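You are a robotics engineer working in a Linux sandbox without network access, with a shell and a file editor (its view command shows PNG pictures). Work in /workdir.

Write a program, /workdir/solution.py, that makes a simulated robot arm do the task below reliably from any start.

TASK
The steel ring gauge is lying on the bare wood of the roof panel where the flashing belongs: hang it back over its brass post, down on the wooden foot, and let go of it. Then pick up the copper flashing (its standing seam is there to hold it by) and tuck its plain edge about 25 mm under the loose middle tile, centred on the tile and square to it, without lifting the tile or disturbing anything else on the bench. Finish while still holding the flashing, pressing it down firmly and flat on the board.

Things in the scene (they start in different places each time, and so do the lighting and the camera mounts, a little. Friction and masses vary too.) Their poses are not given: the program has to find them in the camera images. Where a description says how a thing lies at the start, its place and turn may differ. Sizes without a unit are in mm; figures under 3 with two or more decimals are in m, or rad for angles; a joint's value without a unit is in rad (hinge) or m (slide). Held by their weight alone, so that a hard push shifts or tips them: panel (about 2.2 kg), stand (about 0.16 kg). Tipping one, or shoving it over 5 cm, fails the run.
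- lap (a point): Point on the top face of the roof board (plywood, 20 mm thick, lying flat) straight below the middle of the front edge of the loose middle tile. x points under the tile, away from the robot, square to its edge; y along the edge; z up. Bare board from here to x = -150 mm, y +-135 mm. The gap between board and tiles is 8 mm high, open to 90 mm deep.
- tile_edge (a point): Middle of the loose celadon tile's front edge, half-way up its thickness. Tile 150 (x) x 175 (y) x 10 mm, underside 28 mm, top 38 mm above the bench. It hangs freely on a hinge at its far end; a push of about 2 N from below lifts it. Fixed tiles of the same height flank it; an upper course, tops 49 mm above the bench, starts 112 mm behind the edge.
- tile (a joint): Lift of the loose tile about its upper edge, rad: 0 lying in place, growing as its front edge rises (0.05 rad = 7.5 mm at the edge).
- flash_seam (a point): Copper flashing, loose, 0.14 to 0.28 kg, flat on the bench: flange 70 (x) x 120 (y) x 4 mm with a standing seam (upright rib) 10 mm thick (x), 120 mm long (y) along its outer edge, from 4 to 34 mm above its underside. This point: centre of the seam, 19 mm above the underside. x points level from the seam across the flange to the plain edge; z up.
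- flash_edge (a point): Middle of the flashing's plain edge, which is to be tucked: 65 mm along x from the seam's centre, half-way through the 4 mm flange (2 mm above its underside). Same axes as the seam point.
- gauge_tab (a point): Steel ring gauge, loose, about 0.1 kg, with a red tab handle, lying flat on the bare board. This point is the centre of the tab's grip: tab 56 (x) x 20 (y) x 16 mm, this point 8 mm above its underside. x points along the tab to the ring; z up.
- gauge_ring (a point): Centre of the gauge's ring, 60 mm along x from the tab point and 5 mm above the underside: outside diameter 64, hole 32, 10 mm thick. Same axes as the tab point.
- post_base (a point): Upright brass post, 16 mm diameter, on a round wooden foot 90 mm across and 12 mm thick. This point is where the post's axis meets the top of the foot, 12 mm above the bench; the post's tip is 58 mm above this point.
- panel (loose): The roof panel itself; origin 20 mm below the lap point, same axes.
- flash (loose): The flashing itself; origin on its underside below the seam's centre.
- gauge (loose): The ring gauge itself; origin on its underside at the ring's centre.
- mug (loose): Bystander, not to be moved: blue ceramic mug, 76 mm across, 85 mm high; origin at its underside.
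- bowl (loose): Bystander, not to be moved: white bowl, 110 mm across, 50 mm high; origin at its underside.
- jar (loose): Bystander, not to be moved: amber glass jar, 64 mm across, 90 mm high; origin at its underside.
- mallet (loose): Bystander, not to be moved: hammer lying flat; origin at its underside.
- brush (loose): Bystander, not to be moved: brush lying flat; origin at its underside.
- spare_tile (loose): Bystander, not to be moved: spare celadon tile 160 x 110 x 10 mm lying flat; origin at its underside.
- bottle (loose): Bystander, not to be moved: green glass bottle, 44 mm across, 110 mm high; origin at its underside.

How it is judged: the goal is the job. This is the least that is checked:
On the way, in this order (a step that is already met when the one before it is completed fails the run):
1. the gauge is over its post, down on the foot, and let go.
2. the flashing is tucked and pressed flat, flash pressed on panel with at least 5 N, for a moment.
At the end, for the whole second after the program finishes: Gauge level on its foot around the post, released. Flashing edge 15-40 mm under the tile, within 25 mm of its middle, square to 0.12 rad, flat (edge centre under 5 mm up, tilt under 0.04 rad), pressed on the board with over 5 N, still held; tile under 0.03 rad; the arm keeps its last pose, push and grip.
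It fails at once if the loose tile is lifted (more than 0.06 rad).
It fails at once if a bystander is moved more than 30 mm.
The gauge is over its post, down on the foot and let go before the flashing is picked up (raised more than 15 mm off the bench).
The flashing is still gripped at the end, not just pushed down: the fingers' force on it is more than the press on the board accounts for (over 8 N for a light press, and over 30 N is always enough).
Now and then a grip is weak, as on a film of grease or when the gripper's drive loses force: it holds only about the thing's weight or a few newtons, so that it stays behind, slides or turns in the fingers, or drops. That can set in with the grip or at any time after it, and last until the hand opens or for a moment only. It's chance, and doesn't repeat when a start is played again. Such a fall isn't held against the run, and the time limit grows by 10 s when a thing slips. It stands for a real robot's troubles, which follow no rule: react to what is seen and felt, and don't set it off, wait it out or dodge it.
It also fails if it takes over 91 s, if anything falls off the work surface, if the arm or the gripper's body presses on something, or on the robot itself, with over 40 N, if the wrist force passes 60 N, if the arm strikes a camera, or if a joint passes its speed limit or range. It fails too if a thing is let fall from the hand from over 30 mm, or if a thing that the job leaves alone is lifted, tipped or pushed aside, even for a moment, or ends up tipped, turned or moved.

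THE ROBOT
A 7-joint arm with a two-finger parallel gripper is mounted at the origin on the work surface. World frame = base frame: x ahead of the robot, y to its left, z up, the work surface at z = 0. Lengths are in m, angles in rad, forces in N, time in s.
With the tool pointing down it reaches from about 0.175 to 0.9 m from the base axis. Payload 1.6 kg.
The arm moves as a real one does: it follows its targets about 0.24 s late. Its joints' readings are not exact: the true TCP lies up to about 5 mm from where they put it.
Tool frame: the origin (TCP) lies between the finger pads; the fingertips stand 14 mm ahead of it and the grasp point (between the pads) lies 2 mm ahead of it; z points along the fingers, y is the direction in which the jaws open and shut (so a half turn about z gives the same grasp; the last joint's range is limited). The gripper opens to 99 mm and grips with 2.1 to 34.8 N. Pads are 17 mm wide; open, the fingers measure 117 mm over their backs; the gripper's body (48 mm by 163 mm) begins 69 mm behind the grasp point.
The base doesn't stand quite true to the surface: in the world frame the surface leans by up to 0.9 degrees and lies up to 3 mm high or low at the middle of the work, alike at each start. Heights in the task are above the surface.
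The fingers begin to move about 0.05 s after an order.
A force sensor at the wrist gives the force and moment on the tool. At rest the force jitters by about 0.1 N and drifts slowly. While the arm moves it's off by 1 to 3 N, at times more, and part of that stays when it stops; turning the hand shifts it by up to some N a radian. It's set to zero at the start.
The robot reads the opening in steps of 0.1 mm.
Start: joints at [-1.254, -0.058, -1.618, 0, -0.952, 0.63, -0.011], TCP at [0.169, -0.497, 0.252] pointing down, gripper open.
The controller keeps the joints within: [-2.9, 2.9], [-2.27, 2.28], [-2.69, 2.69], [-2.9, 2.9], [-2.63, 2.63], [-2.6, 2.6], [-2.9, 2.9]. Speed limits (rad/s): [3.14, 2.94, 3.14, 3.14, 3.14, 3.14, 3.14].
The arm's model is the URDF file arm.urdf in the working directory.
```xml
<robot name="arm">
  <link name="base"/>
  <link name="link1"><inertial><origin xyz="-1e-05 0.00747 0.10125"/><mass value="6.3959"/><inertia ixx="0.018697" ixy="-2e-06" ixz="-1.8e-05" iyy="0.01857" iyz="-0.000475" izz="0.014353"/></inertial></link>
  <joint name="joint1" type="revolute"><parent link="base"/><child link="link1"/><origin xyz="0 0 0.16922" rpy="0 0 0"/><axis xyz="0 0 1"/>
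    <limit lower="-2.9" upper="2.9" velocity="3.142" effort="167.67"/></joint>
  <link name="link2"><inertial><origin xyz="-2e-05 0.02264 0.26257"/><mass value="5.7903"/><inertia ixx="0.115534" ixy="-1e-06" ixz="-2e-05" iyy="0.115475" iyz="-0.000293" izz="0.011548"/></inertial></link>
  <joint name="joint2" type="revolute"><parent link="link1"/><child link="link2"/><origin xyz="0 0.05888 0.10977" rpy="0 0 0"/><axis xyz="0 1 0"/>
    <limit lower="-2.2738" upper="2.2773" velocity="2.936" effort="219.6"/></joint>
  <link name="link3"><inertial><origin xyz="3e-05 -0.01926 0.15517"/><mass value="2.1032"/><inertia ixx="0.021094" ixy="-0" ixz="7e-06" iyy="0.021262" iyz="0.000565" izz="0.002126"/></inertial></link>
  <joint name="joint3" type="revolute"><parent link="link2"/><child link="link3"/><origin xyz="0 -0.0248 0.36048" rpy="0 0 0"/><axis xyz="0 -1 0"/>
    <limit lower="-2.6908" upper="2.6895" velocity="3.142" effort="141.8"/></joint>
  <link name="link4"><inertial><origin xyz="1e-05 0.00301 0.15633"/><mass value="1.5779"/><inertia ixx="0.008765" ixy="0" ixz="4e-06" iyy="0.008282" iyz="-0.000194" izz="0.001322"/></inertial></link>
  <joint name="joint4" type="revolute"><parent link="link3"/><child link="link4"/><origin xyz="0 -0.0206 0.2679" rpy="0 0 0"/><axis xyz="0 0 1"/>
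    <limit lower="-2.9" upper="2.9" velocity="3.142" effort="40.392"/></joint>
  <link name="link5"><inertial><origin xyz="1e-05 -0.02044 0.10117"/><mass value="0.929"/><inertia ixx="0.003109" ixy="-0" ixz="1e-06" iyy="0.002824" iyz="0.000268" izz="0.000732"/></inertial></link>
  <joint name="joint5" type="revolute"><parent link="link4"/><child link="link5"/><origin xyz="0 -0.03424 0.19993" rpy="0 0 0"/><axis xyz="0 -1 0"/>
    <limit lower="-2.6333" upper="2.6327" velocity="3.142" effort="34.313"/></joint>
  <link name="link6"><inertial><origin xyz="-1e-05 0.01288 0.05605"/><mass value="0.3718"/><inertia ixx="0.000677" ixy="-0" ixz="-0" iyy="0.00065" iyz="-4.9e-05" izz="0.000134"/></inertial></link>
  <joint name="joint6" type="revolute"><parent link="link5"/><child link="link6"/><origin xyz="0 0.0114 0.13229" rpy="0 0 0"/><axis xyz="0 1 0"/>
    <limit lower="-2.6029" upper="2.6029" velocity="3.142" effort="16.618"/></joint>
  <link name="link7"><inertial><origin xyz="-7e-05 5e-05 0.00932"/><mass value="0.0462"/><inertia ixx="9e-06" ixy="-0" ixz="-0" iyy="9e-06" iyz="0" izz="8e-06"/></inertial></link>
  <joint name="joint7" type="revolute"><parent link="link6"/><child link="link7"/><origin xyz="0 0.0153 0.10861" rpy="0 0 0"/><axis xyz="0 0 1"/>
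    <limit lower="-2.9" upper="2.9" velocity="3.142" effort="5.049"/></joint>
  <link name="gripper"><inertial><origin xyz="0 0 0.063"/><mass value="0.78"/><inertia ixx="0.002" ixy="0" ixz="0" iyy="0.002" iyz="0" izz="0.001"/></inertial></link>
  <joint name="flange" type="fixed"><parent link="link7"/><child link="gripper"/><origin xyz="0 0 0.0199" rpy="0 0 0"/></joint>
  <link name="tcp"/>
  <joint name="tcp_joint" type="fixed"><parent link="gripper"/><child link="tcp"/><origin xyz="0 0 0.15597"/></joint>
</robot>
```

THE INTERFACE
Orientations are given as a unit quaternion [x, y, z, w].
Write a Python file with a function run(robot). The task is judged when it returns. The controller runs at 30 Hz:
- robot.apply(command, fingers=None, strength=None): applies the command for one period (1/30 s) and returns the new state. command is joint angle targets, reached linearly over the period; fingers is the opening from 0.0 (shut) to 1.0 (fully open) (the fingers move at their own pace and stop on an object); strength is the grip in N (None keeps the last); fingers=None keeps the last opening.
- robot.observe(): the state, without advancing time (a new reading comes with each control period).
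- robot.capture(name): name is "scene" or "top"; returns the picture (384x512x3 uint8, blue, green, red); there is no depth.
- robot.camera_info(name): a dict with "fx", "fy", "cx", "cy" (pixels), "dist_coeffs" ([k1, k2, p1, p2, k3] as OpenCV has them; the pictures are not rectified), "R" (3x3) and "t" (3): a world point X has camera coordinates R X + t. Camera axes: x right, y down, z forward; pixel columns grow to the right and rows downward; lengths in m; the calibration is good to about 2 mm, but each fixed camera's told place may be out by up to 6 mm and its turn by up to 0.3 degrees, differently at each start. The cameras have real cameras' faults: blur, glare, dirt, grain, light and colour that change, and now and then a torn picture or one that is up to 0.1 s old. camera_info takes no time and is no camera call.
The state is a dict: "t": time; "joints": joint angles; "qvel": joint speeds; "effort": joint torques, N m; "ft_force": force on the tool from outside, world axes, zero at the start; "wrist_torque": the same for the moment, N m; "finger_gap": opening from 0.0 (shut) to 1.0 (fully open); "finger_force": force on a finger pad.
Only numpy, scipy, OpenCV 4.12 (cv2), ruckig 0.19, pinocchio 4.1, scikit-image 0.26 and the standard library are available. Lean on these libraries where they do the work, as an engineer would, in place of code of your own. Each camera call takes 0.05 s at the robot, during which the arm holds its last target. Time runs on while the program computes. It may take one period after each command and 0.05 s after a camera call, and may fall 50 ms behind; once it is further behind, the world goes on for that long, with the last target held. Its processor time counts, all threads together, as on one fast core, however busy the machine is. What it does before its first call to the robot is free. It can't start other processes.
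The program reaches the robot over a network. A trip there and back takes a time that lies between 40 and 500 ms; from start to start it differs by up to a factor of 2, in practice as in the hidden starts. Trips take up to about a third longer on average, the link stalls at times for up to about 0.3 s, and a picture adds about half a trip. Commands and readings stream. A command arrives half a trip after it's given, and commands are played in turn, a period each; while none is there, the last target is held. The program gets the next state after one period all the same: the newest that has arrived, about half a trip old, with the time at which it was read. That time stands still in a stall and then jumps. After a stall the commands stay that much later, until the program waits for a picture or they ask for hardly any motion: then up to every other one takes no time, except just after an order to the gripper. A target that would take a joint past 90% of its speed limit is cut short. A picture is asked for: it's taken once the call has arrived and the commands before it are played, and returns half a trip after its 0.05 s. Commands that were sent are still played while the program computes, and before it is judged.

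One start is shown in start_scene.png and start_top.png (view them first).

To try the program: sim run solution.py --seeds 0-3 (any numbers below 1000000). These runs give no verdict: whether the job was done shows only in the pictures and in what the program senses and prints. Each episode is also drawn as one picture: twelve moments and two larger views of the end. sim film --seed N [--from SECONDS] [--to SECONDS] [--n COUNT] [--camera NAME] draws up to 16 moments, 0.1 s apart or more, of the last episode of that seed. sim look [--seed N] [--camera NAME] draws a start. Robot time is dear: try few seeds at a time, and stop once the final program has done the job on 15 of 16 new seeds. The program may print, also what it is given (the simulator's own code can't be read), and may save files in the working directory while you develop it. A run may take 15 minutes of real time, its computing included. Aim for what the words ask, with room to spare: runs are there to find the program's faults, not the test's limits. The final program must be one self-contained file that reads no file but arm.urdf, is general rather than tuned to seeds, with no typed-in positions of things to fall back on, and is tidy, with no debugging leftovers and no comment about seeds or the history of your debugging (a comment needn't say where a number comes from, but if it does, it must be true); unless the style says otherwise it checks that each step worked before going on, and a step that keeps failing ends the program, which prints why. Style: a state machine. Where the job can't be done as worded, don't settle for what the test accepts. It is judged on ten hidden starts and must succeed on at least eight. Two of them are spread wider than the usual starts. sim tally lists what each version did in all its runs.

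View /workdir/start_scene.png

View /workdir/start_top.png

```bash
cd /workdir; ls -la; sim --help; sim run --help; sim look --help; sim film --help; nproc; cat arm.urdf | head -50
```

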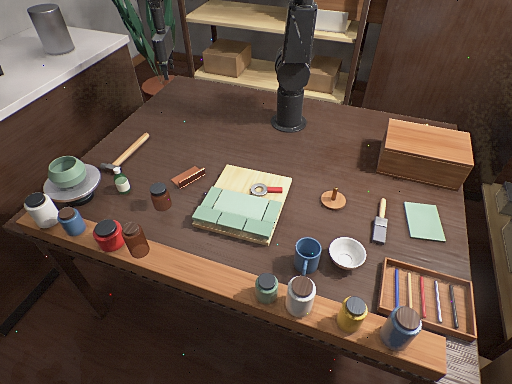

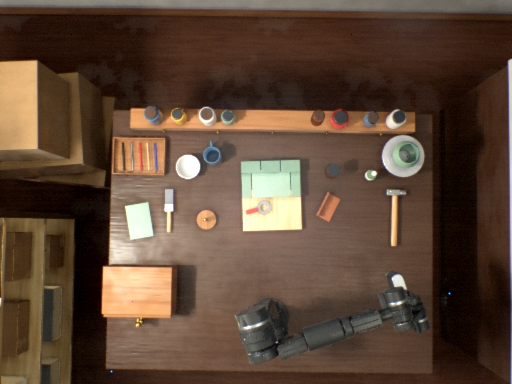

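```text
total 608
drwxr-xr-x  3 agent agent   4096 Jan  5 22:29 .
drwxr-xr-x 23 root  root    4096 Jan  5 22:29 ..
-rw-r--r--  1 agent agent   3472 Jan  1  1970 arm.urdf
drwxr-xr-x  2 agent agent   4096 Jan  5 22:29 pics
-rw-r--r--  1 agent agent 323062 Jan  1  1970 start_scene.png
-rw-r--r--  1 agent agent 279076 Jan  1  1970 start_top.png
usage: sim [-h] {run,look,film,tally} ...

positional arguments:
  {run,look,film,tally}

options:
  -h, --help            show this help message and exit
usage: sim run [-h] [--seeds SEEDS] [--film] program

positional arguments:
  program

options:
  -h, --help     show this help message and exit
  --seeds SEEDS
  --film
usage: sim look [-h] [--seed SEED] [--camera CAMERA]

options:
  -h, --help       show this help message and exit
  --seed SEED
  --camera CAMERA
usage: sim film [-h] [--seed SEED] [--from START] [--to STOP] [--n N]
                [--camera CAMERA]

options:
  -h, --help       show this help message and exit
  --seed SEED
  --from START
  --to STOP
  --n N
  --camera CAMERA
4
<robot name="arm">
  <link name="base"/>
  <link name="link1"><inertial><origin xyz="-1e-05 0.00747 0.10125"/><mass value="6.3959"/><inertia ixx="0.018697" ixy="-2e-06" ixz="-1.8e-05" iyy="0.01857" iyz="-0.000475" izz="0.014353"/></inertial></link>
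  <joint name="joint1" type="revolute"><parent link="base"/><child link="link1"/><origin xyz="0 0 0.16922" rpy="0 0 0"/><axis xyz="0 0 1"/>
    <limit lower="-2.9" upper="2.9" velocity="3.142" effort="167.67"/></joint>
  <link name="link2"><inertial><origin xyz="-2e-05 0.02264 0.26257"/><mass value="5.7903"/><inertia ixx="0.115534" ixy="-1e-06" ixz="-2e-05" iyy="0.115475" iyz="-0.000293" izz="0.011548"/></inertial></link>
  <joint name="joint2" type="revolute"><parent link="link1"/><child link="link2"/><origin xyz="0 0.05888 0.10977" rpy="0 0 0"/><axis xyz="0 1 0"/>
    <limit lower="-2.2738" upper="2.2773" velocity="2.936" effort="219.6"/></joint>
  <link name="link3"><inertial><origin xyz="3e-05 -0.01926 0.15517"/><mass value="2.1032"/><inertia ixx="0.021094" ixy="-0" ixz="7e-06" iyy="0.021262" iyz="0.000565" izz="0.002126"/></inertial></link>
  <joint name="joint3" type="revolute"><parent link="link2"/><child link="link3"/><origin xyz="0 -0.0248 0.36048" rpy="0 0 0"/><axis xyz="0 -1 0"/>
    <limit lower="-2.6908" upper="2.6895" velocity="3.142" effort="141.8"/></joint>
  <link name="link4"><inertial><origin xyz="1e-05 0.00301 0.15633"/><mass value="1.5779"/><inertia ixx="0.008765" ixy="0" ixz="4e-06" iyy="0.008282" iyz="-0.000194" izz="0.001322"/></inertial></link>
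  <joint name="joint4" type="revolute"><parent link="link3"/><child link="link4"/><origin xyz="0 -0.0206 0.2679" rpy="0 0 0"/><axis xyz="0 0 1"/>
    <limit lower="-2.9" upper="2.9" velocity="3.142" effort="40.392"/></joint>
  <link name="link5"><inertial><origin xyz="1e-05 -0.02044 0.10117"/><mass value="0.929"/><inertia ixx="0.003109" ixy="-0" ixz="1e-06" iyy="0.002824" iyz="0.000268" izz="0.000732"/></inertial></link>
  <joint name="joint5" type="revolute"><parent link="link4"/><child link="link5"/><origin xyz="0 -0.03424 0.19993" rpy="0 0 0"/><axis xyz="0 -1 0"/>
    <limit lower="-2.6333" upper="2.6327" velocity="3.142" effort="34.313"/></joint>
  <link name="link6"><inertial><origin xyz="-1e-05 0.01288 0.05605"/><mass value="0.3718"/><inertia ixx="0.000677" ixy="-0" ixz="-0" iyy="0.00065" iyz="-4.9e-05" izz="0.000134"/></inertial></link>
  <joint name="joint6" type="revolute"><parent link="link5"/><child link="link6"/><origin xyz="0 0.0114 0.13229" rpy="0 0 0"/><axis xyz="0 1 0"/>
    <limit lower="-2.6029" upper="2.6029" velocity="3.142" effort="16.618"/></joint>
  <link name="link7"><inertial><origin xyz="-7e-05 5e-05 0.00932"/><mass value="0.0462"/><inertia ixx="9e-06" ixy="-0" ixz="-0" iyy="9e-06" iyz="0" izz="8e-06"/></inertial></link>
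  <joint name="joint7" type="revolute"><parent link="link6"/><child link="link7"/><origin xyz="0 0.0153 0.10861" rpy="0 0 0"/><axis xyz="0 0 1"/>
    <limit lower="-2.9" upper="2.9" velocity="3.142" effort="5.049"/></joint>
  <link name="gripper"><inertial><origin xyz="0 0 0.063"/><mass value="0.78"/><inertia ixx="0.002" ixy="0" ixz="0" iyy="0.002" iyz="0" izz="0.001"/></inertial></link>
  <joint name="flange" type="fixed"><parent link="link7"/><child link="gripper"/><origin xyz="0 0 0.0199" rpy="0 0 0"/></joint>
  <link name="tcp"/>
  <joint name="tcp_joint" type="fixed"><parent link="gripper"/><child link="tcp"/><origin xyz="0 0 0.15597"/></joint>
</robot>
```

```bash
cd /workdir; ls pics; time sim look --seed 1; sim look --seed 1 --camera top; sim look --seed 1 --camera scene; ls -la pics; sim tally; python3 -c "import cv2,pinocchio,ruckig,skimage,scipy;print(scipy.__version__)"; python3 -c "import matplotlib"
```

```text
picture: /workdir/pics/look_1.png
picture: /workdir/pics/look_2.png
picture: /workdir/pics/look_3.png
total 852
drwxr-xr-x 2 agent agent   4096 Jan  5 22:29 .
drwxr-xr-x 3 agent agent   4096 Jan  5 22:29 ..
-rw-r--r-- 1 agent agent 293222 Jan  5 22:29 look_1.png
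-rw-r--r-- 1 agent agent 272480 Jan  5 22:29 look_2.png
-rw-r--r-- 1 agent agent 293222 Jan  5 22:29 look_3.png
no runs yet
1.16.1

real	0m1.478s
user	0m0.016s
sys	0m0.008s
Traceback (most recent call last):
  File "<string>", line 1, in <module>
    import matplotlib
ModuleNotFoundError: No module named 'matplotlib'
```

```bash
cd /workdir; mkdir -p dev/look; for s in $(seq 0 23); do for c in scene top; do f=$(sim look --seed $s --camera $c | awk '{print $2}'); mv $f dev/look/${c}_$s.png; done; done
python3 -c "
import cv2,numpy as np
for c in ['scene','top']:
  for k in range(2):
    im=[cv2.imread(f'dev/look/{c}_{s}.png') for s in range(12*k,12*k+12)]
    cv2.imwrite(f'dev/m_{c}{k}.png',np.vstack([np.hstack(im[i*4:i*4+4]) for i in range(3)]))
"
```

View /workdir/dev/m_scene0.png

View /workdir/dev/m_top0.png

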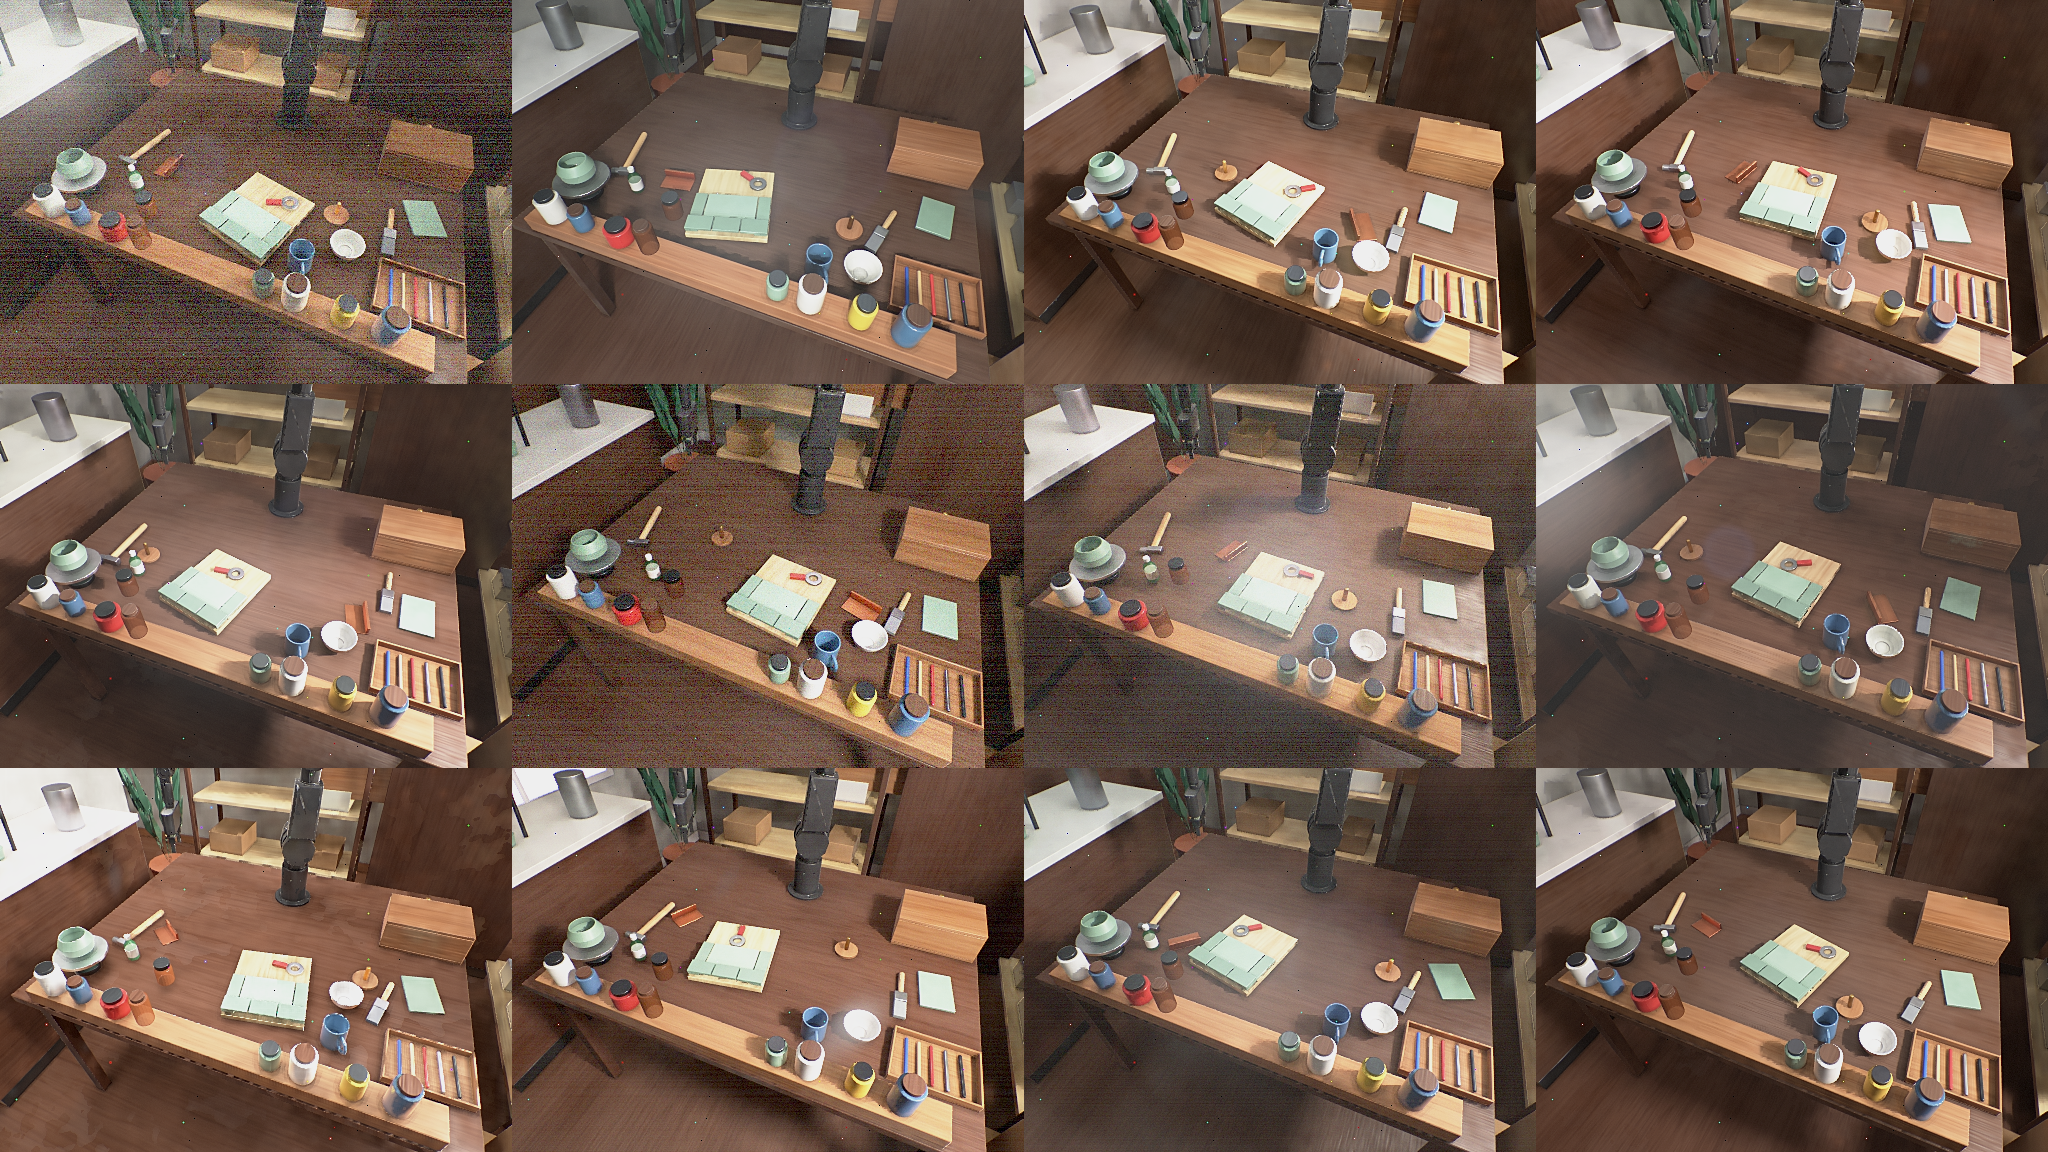

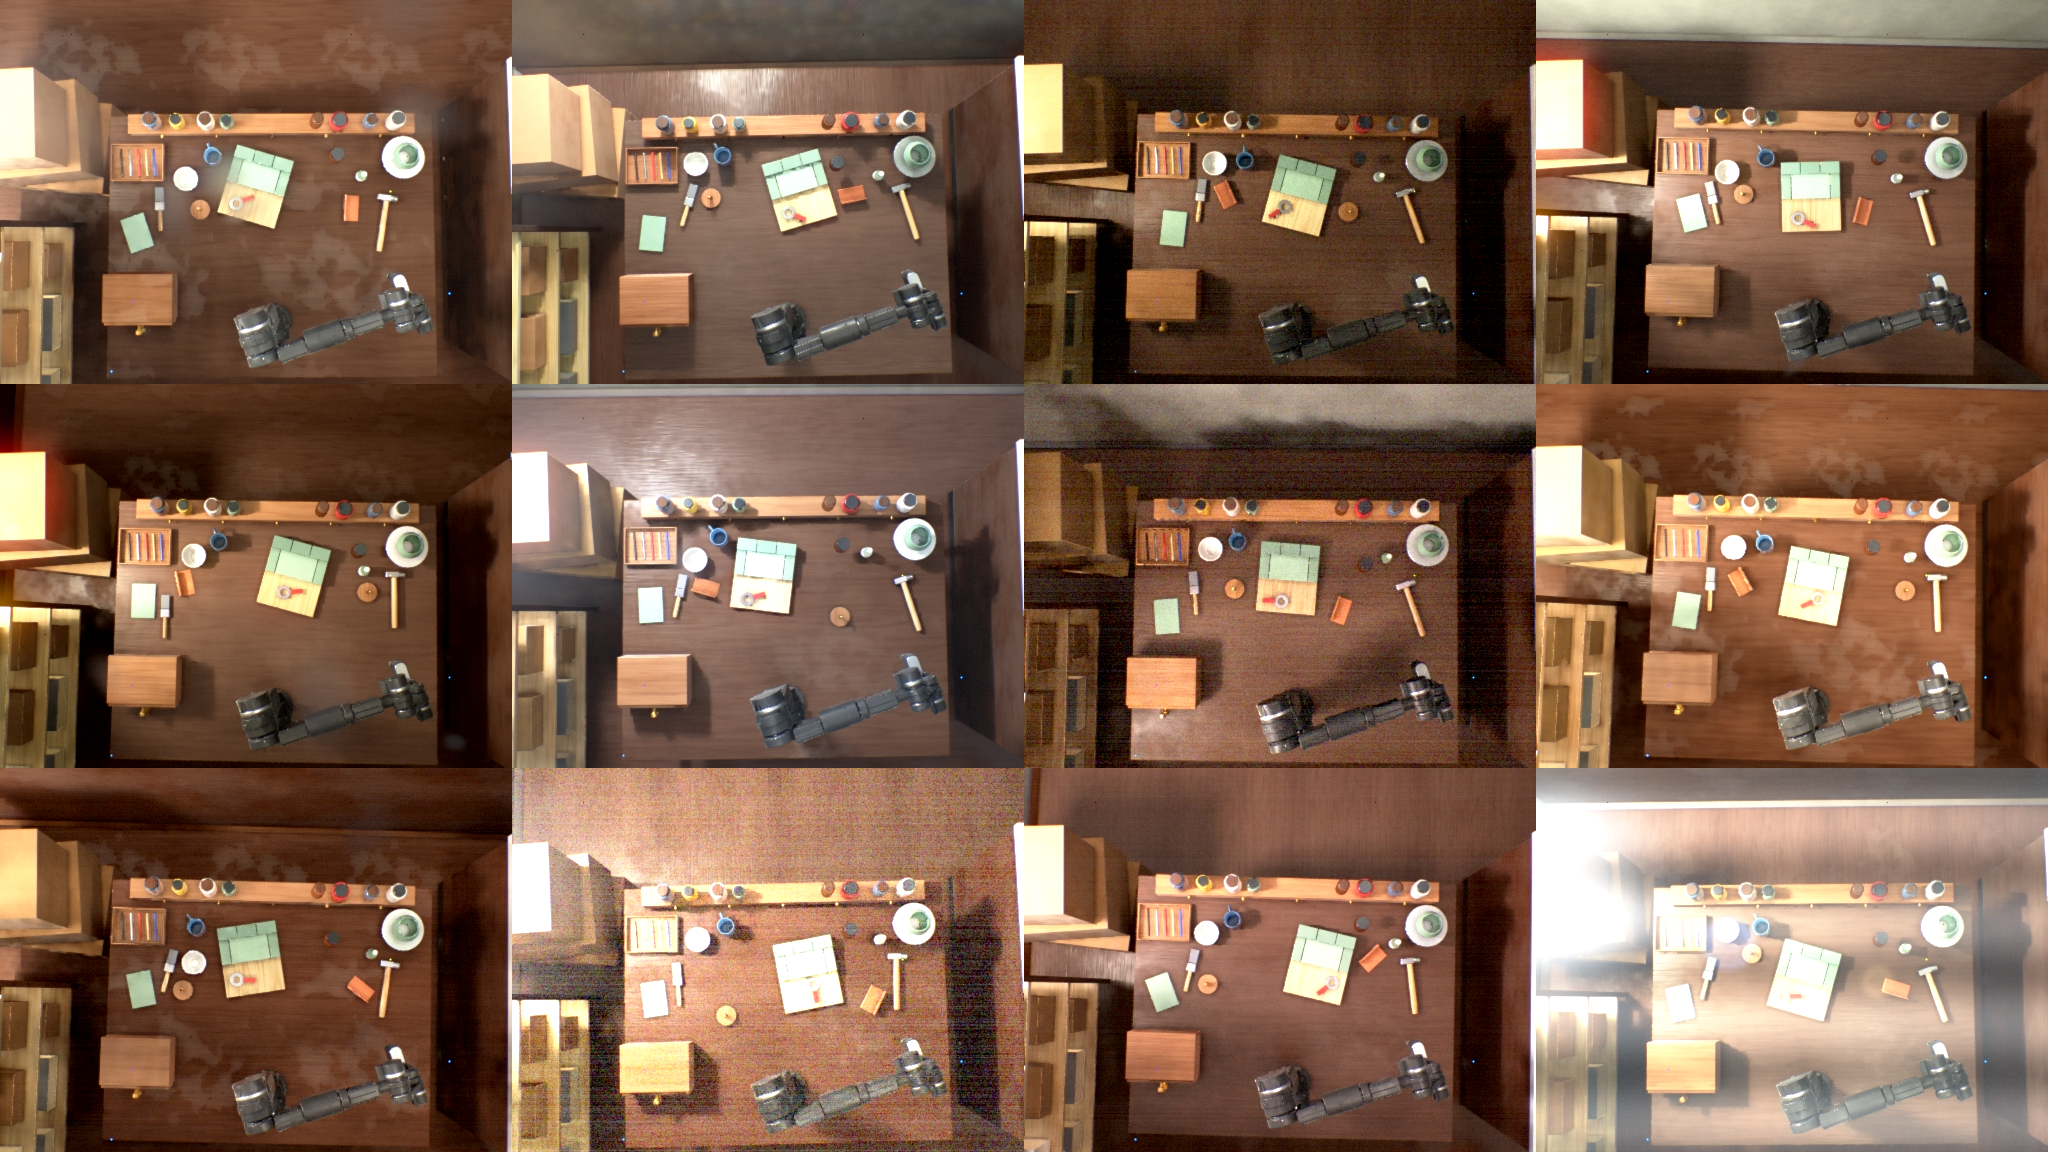

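```bash
cd /workdir; mkdir -p dev/cap; cat > dev/cap.py <<'E'
import numpy as np, pickle, time
def run(robot):
    d={'info':{n:robot.camera_info(n) for n in ('scene','top')},'scene':[],'top':[]}
    ts=[]
    for i in range(4):
        for n in ('scene','top'):
            d[n].append(robot.capture(n)); ts.append(round(robot.observe()['t'],2))
    key='%08d'%(abs(d['info']['top']['t'][0])*1e12%1e8)
    pickle.dump(d,open(f'/workdir/dev/cap/{key}.pkl','wb'))
    print(key,ts)
    print(robot.observe())
    print(d['info'])
E
time sim run dev/cap.py --seeds 0-1; ls dev/cap
```

```text
seed 0: ran (3.23 s)
  peaks (forces smoothed over 0.04 s; joint_speed as a share of its limit): {'wrist_N': 0.02, 'joint_speed': 0.0}
  printed:
    86399171 [0.19, 0.41, 0.66, 0.89, 1.13, 1.4, 1.63, 1.88]
    {'t': 1.875, 'joints': array([-1.25429553e+00, -5.72357923e-02, -1.61848861e+00,  6.69687039e-05,
           -9.51957582e-01,  6.29818611e-01, -1.12970588e-02]), 'qvel': array([ 9.61638799e-05,  4.00007107e-04, -5.13417110e-05,  2.44246389e-04,
           -3.13771184e-04,  3.99964017e-06, -1.05475821e-04]), 'effort': array([-2.62637428e-01, -1.86179951e+01,  2.11293049e+01, -5.17572271e-01,
            1.56319689e+00,  1.80214450e-02,  2.64578107e-02]), 'ft_force': array([-0.14439504,  0.0382042 ,  0.04657431]), 'wrist_torque': array([-0.00328436, -0.00230802,  0.00522909]), 'finger_force': 0.0, 'finger_gap': 1.0006053268765134}
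    {'scene': {'fx': 330.01599999999996, 'fy': 330.01599999999996, 'cx': 255.5, 'cy': 191.5, 'dist_coeffs': array([-0.,  0.,  0.,  0.,  0.]), 'R': array([[-0.3784701 ,  0.92546039,  0.0168361 ],
           [ 0.67299447,  0.28762008, -0.68143462],
           [-0.63548315, -0.24657203, -0.73168532]]), 't': array([ 0.17266263, -0.34154175,  1.58992278])}, 'top': {'fx': 487.04, 'fy': 487.04, 'cx': 267.65999999999997, 'cy': 199.82000000000002, 'dist_coeffs': array([-0.0148,  0.    ,  0.    ,  0.    ,  0.    ]), 'R': array([[-0.00731275, -0.99989058, -0.01285857],
           [-0.997855  ,  0.00813319, -0.0649557 ],
           [ 0.06505317,  0.01235598, -0.9978053 ]]), 't': array([0.0232864 , 0.55734071, 2.21012309])}}
seed 1: ran (3.26 s)
  peaks (forces smoothed over 0.04 s; joint_speed as a share of its limit): {'wrist_N': 0.02, 'joint_speed': 0.0}
  printed:
    21462029 [0.18, 0.41, 0.68, 0.93, 1.16, 1.39, 1.63, 1.89]
    {'t': 1.8917, 'joints': array([-1.25429282e+00, -5.72365879e-02, -1.61849016e+00,  6.72326425e-05,
           -9.51951457e-01,  6.29817573e-01, -1.13013773e-02]), 'qvel': array([ 2.27392500e-04,  1.21809304e-04, -6.88301980e-04, -1.94673381e-04,
           -1.47083917e-05, -1.12999876e-03,  1.46514694e-04]), 'effort': array([-2.69031143e-01, -1.87320235e+01,  2.11462693e+01, -5.80337094e-01,
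            1.50164850e+00, -1.79114732e-02,  3.07410781e-02]), 'ft_force': array([ 0.09182484,  0.02326086, -0.03783438]), 'wrist_torque': array([ 0.00132452, -0.00326741,  0.00447451]), 'finger_force': 0.0, 'finger_gap': 1.0006053268765134}
    {'scene': {'fx': 330.01599999999996, 'fy': 330.01599999999996, 'cx': 255.5, 'cy': 191.5, 'dist_coeffs': array([-0.,  0.,  0.,  0.,  0.]), 'R': array([[-0.34626645,  0.93798669,  0.01674854],
           [ 0.67484251,  0.26144659, -0.69009657],
           [-0.65168024, -0.22765466, -0.72352347]]), 't': array([ 0.14788224, -0.3505364 ,  1.56653819])}, 'top': {'fx': 487.04, 'fy': 487.04, 'cx': 267.65999999999997, 'cy': 199.82000000000002, 'dist_coeffs': array([-0.0148,  0.    ,  0.    ,  0.    ,  0.    ]), 'R': array([[-0.0200918 , -0.9996469 , -0.01738958],
           [-0.99735483,  0.0212549 , -0.06950955],
           [ 0.06985462,  0.01594701, -0.99742971]]), 't': array([0.04902146, 0.55108873, 2.22941514])}}
2 run
21462029.pkl
86399171.pkl

real	0m3.919s
user	0m0.025s
sys	0m0.008s
```

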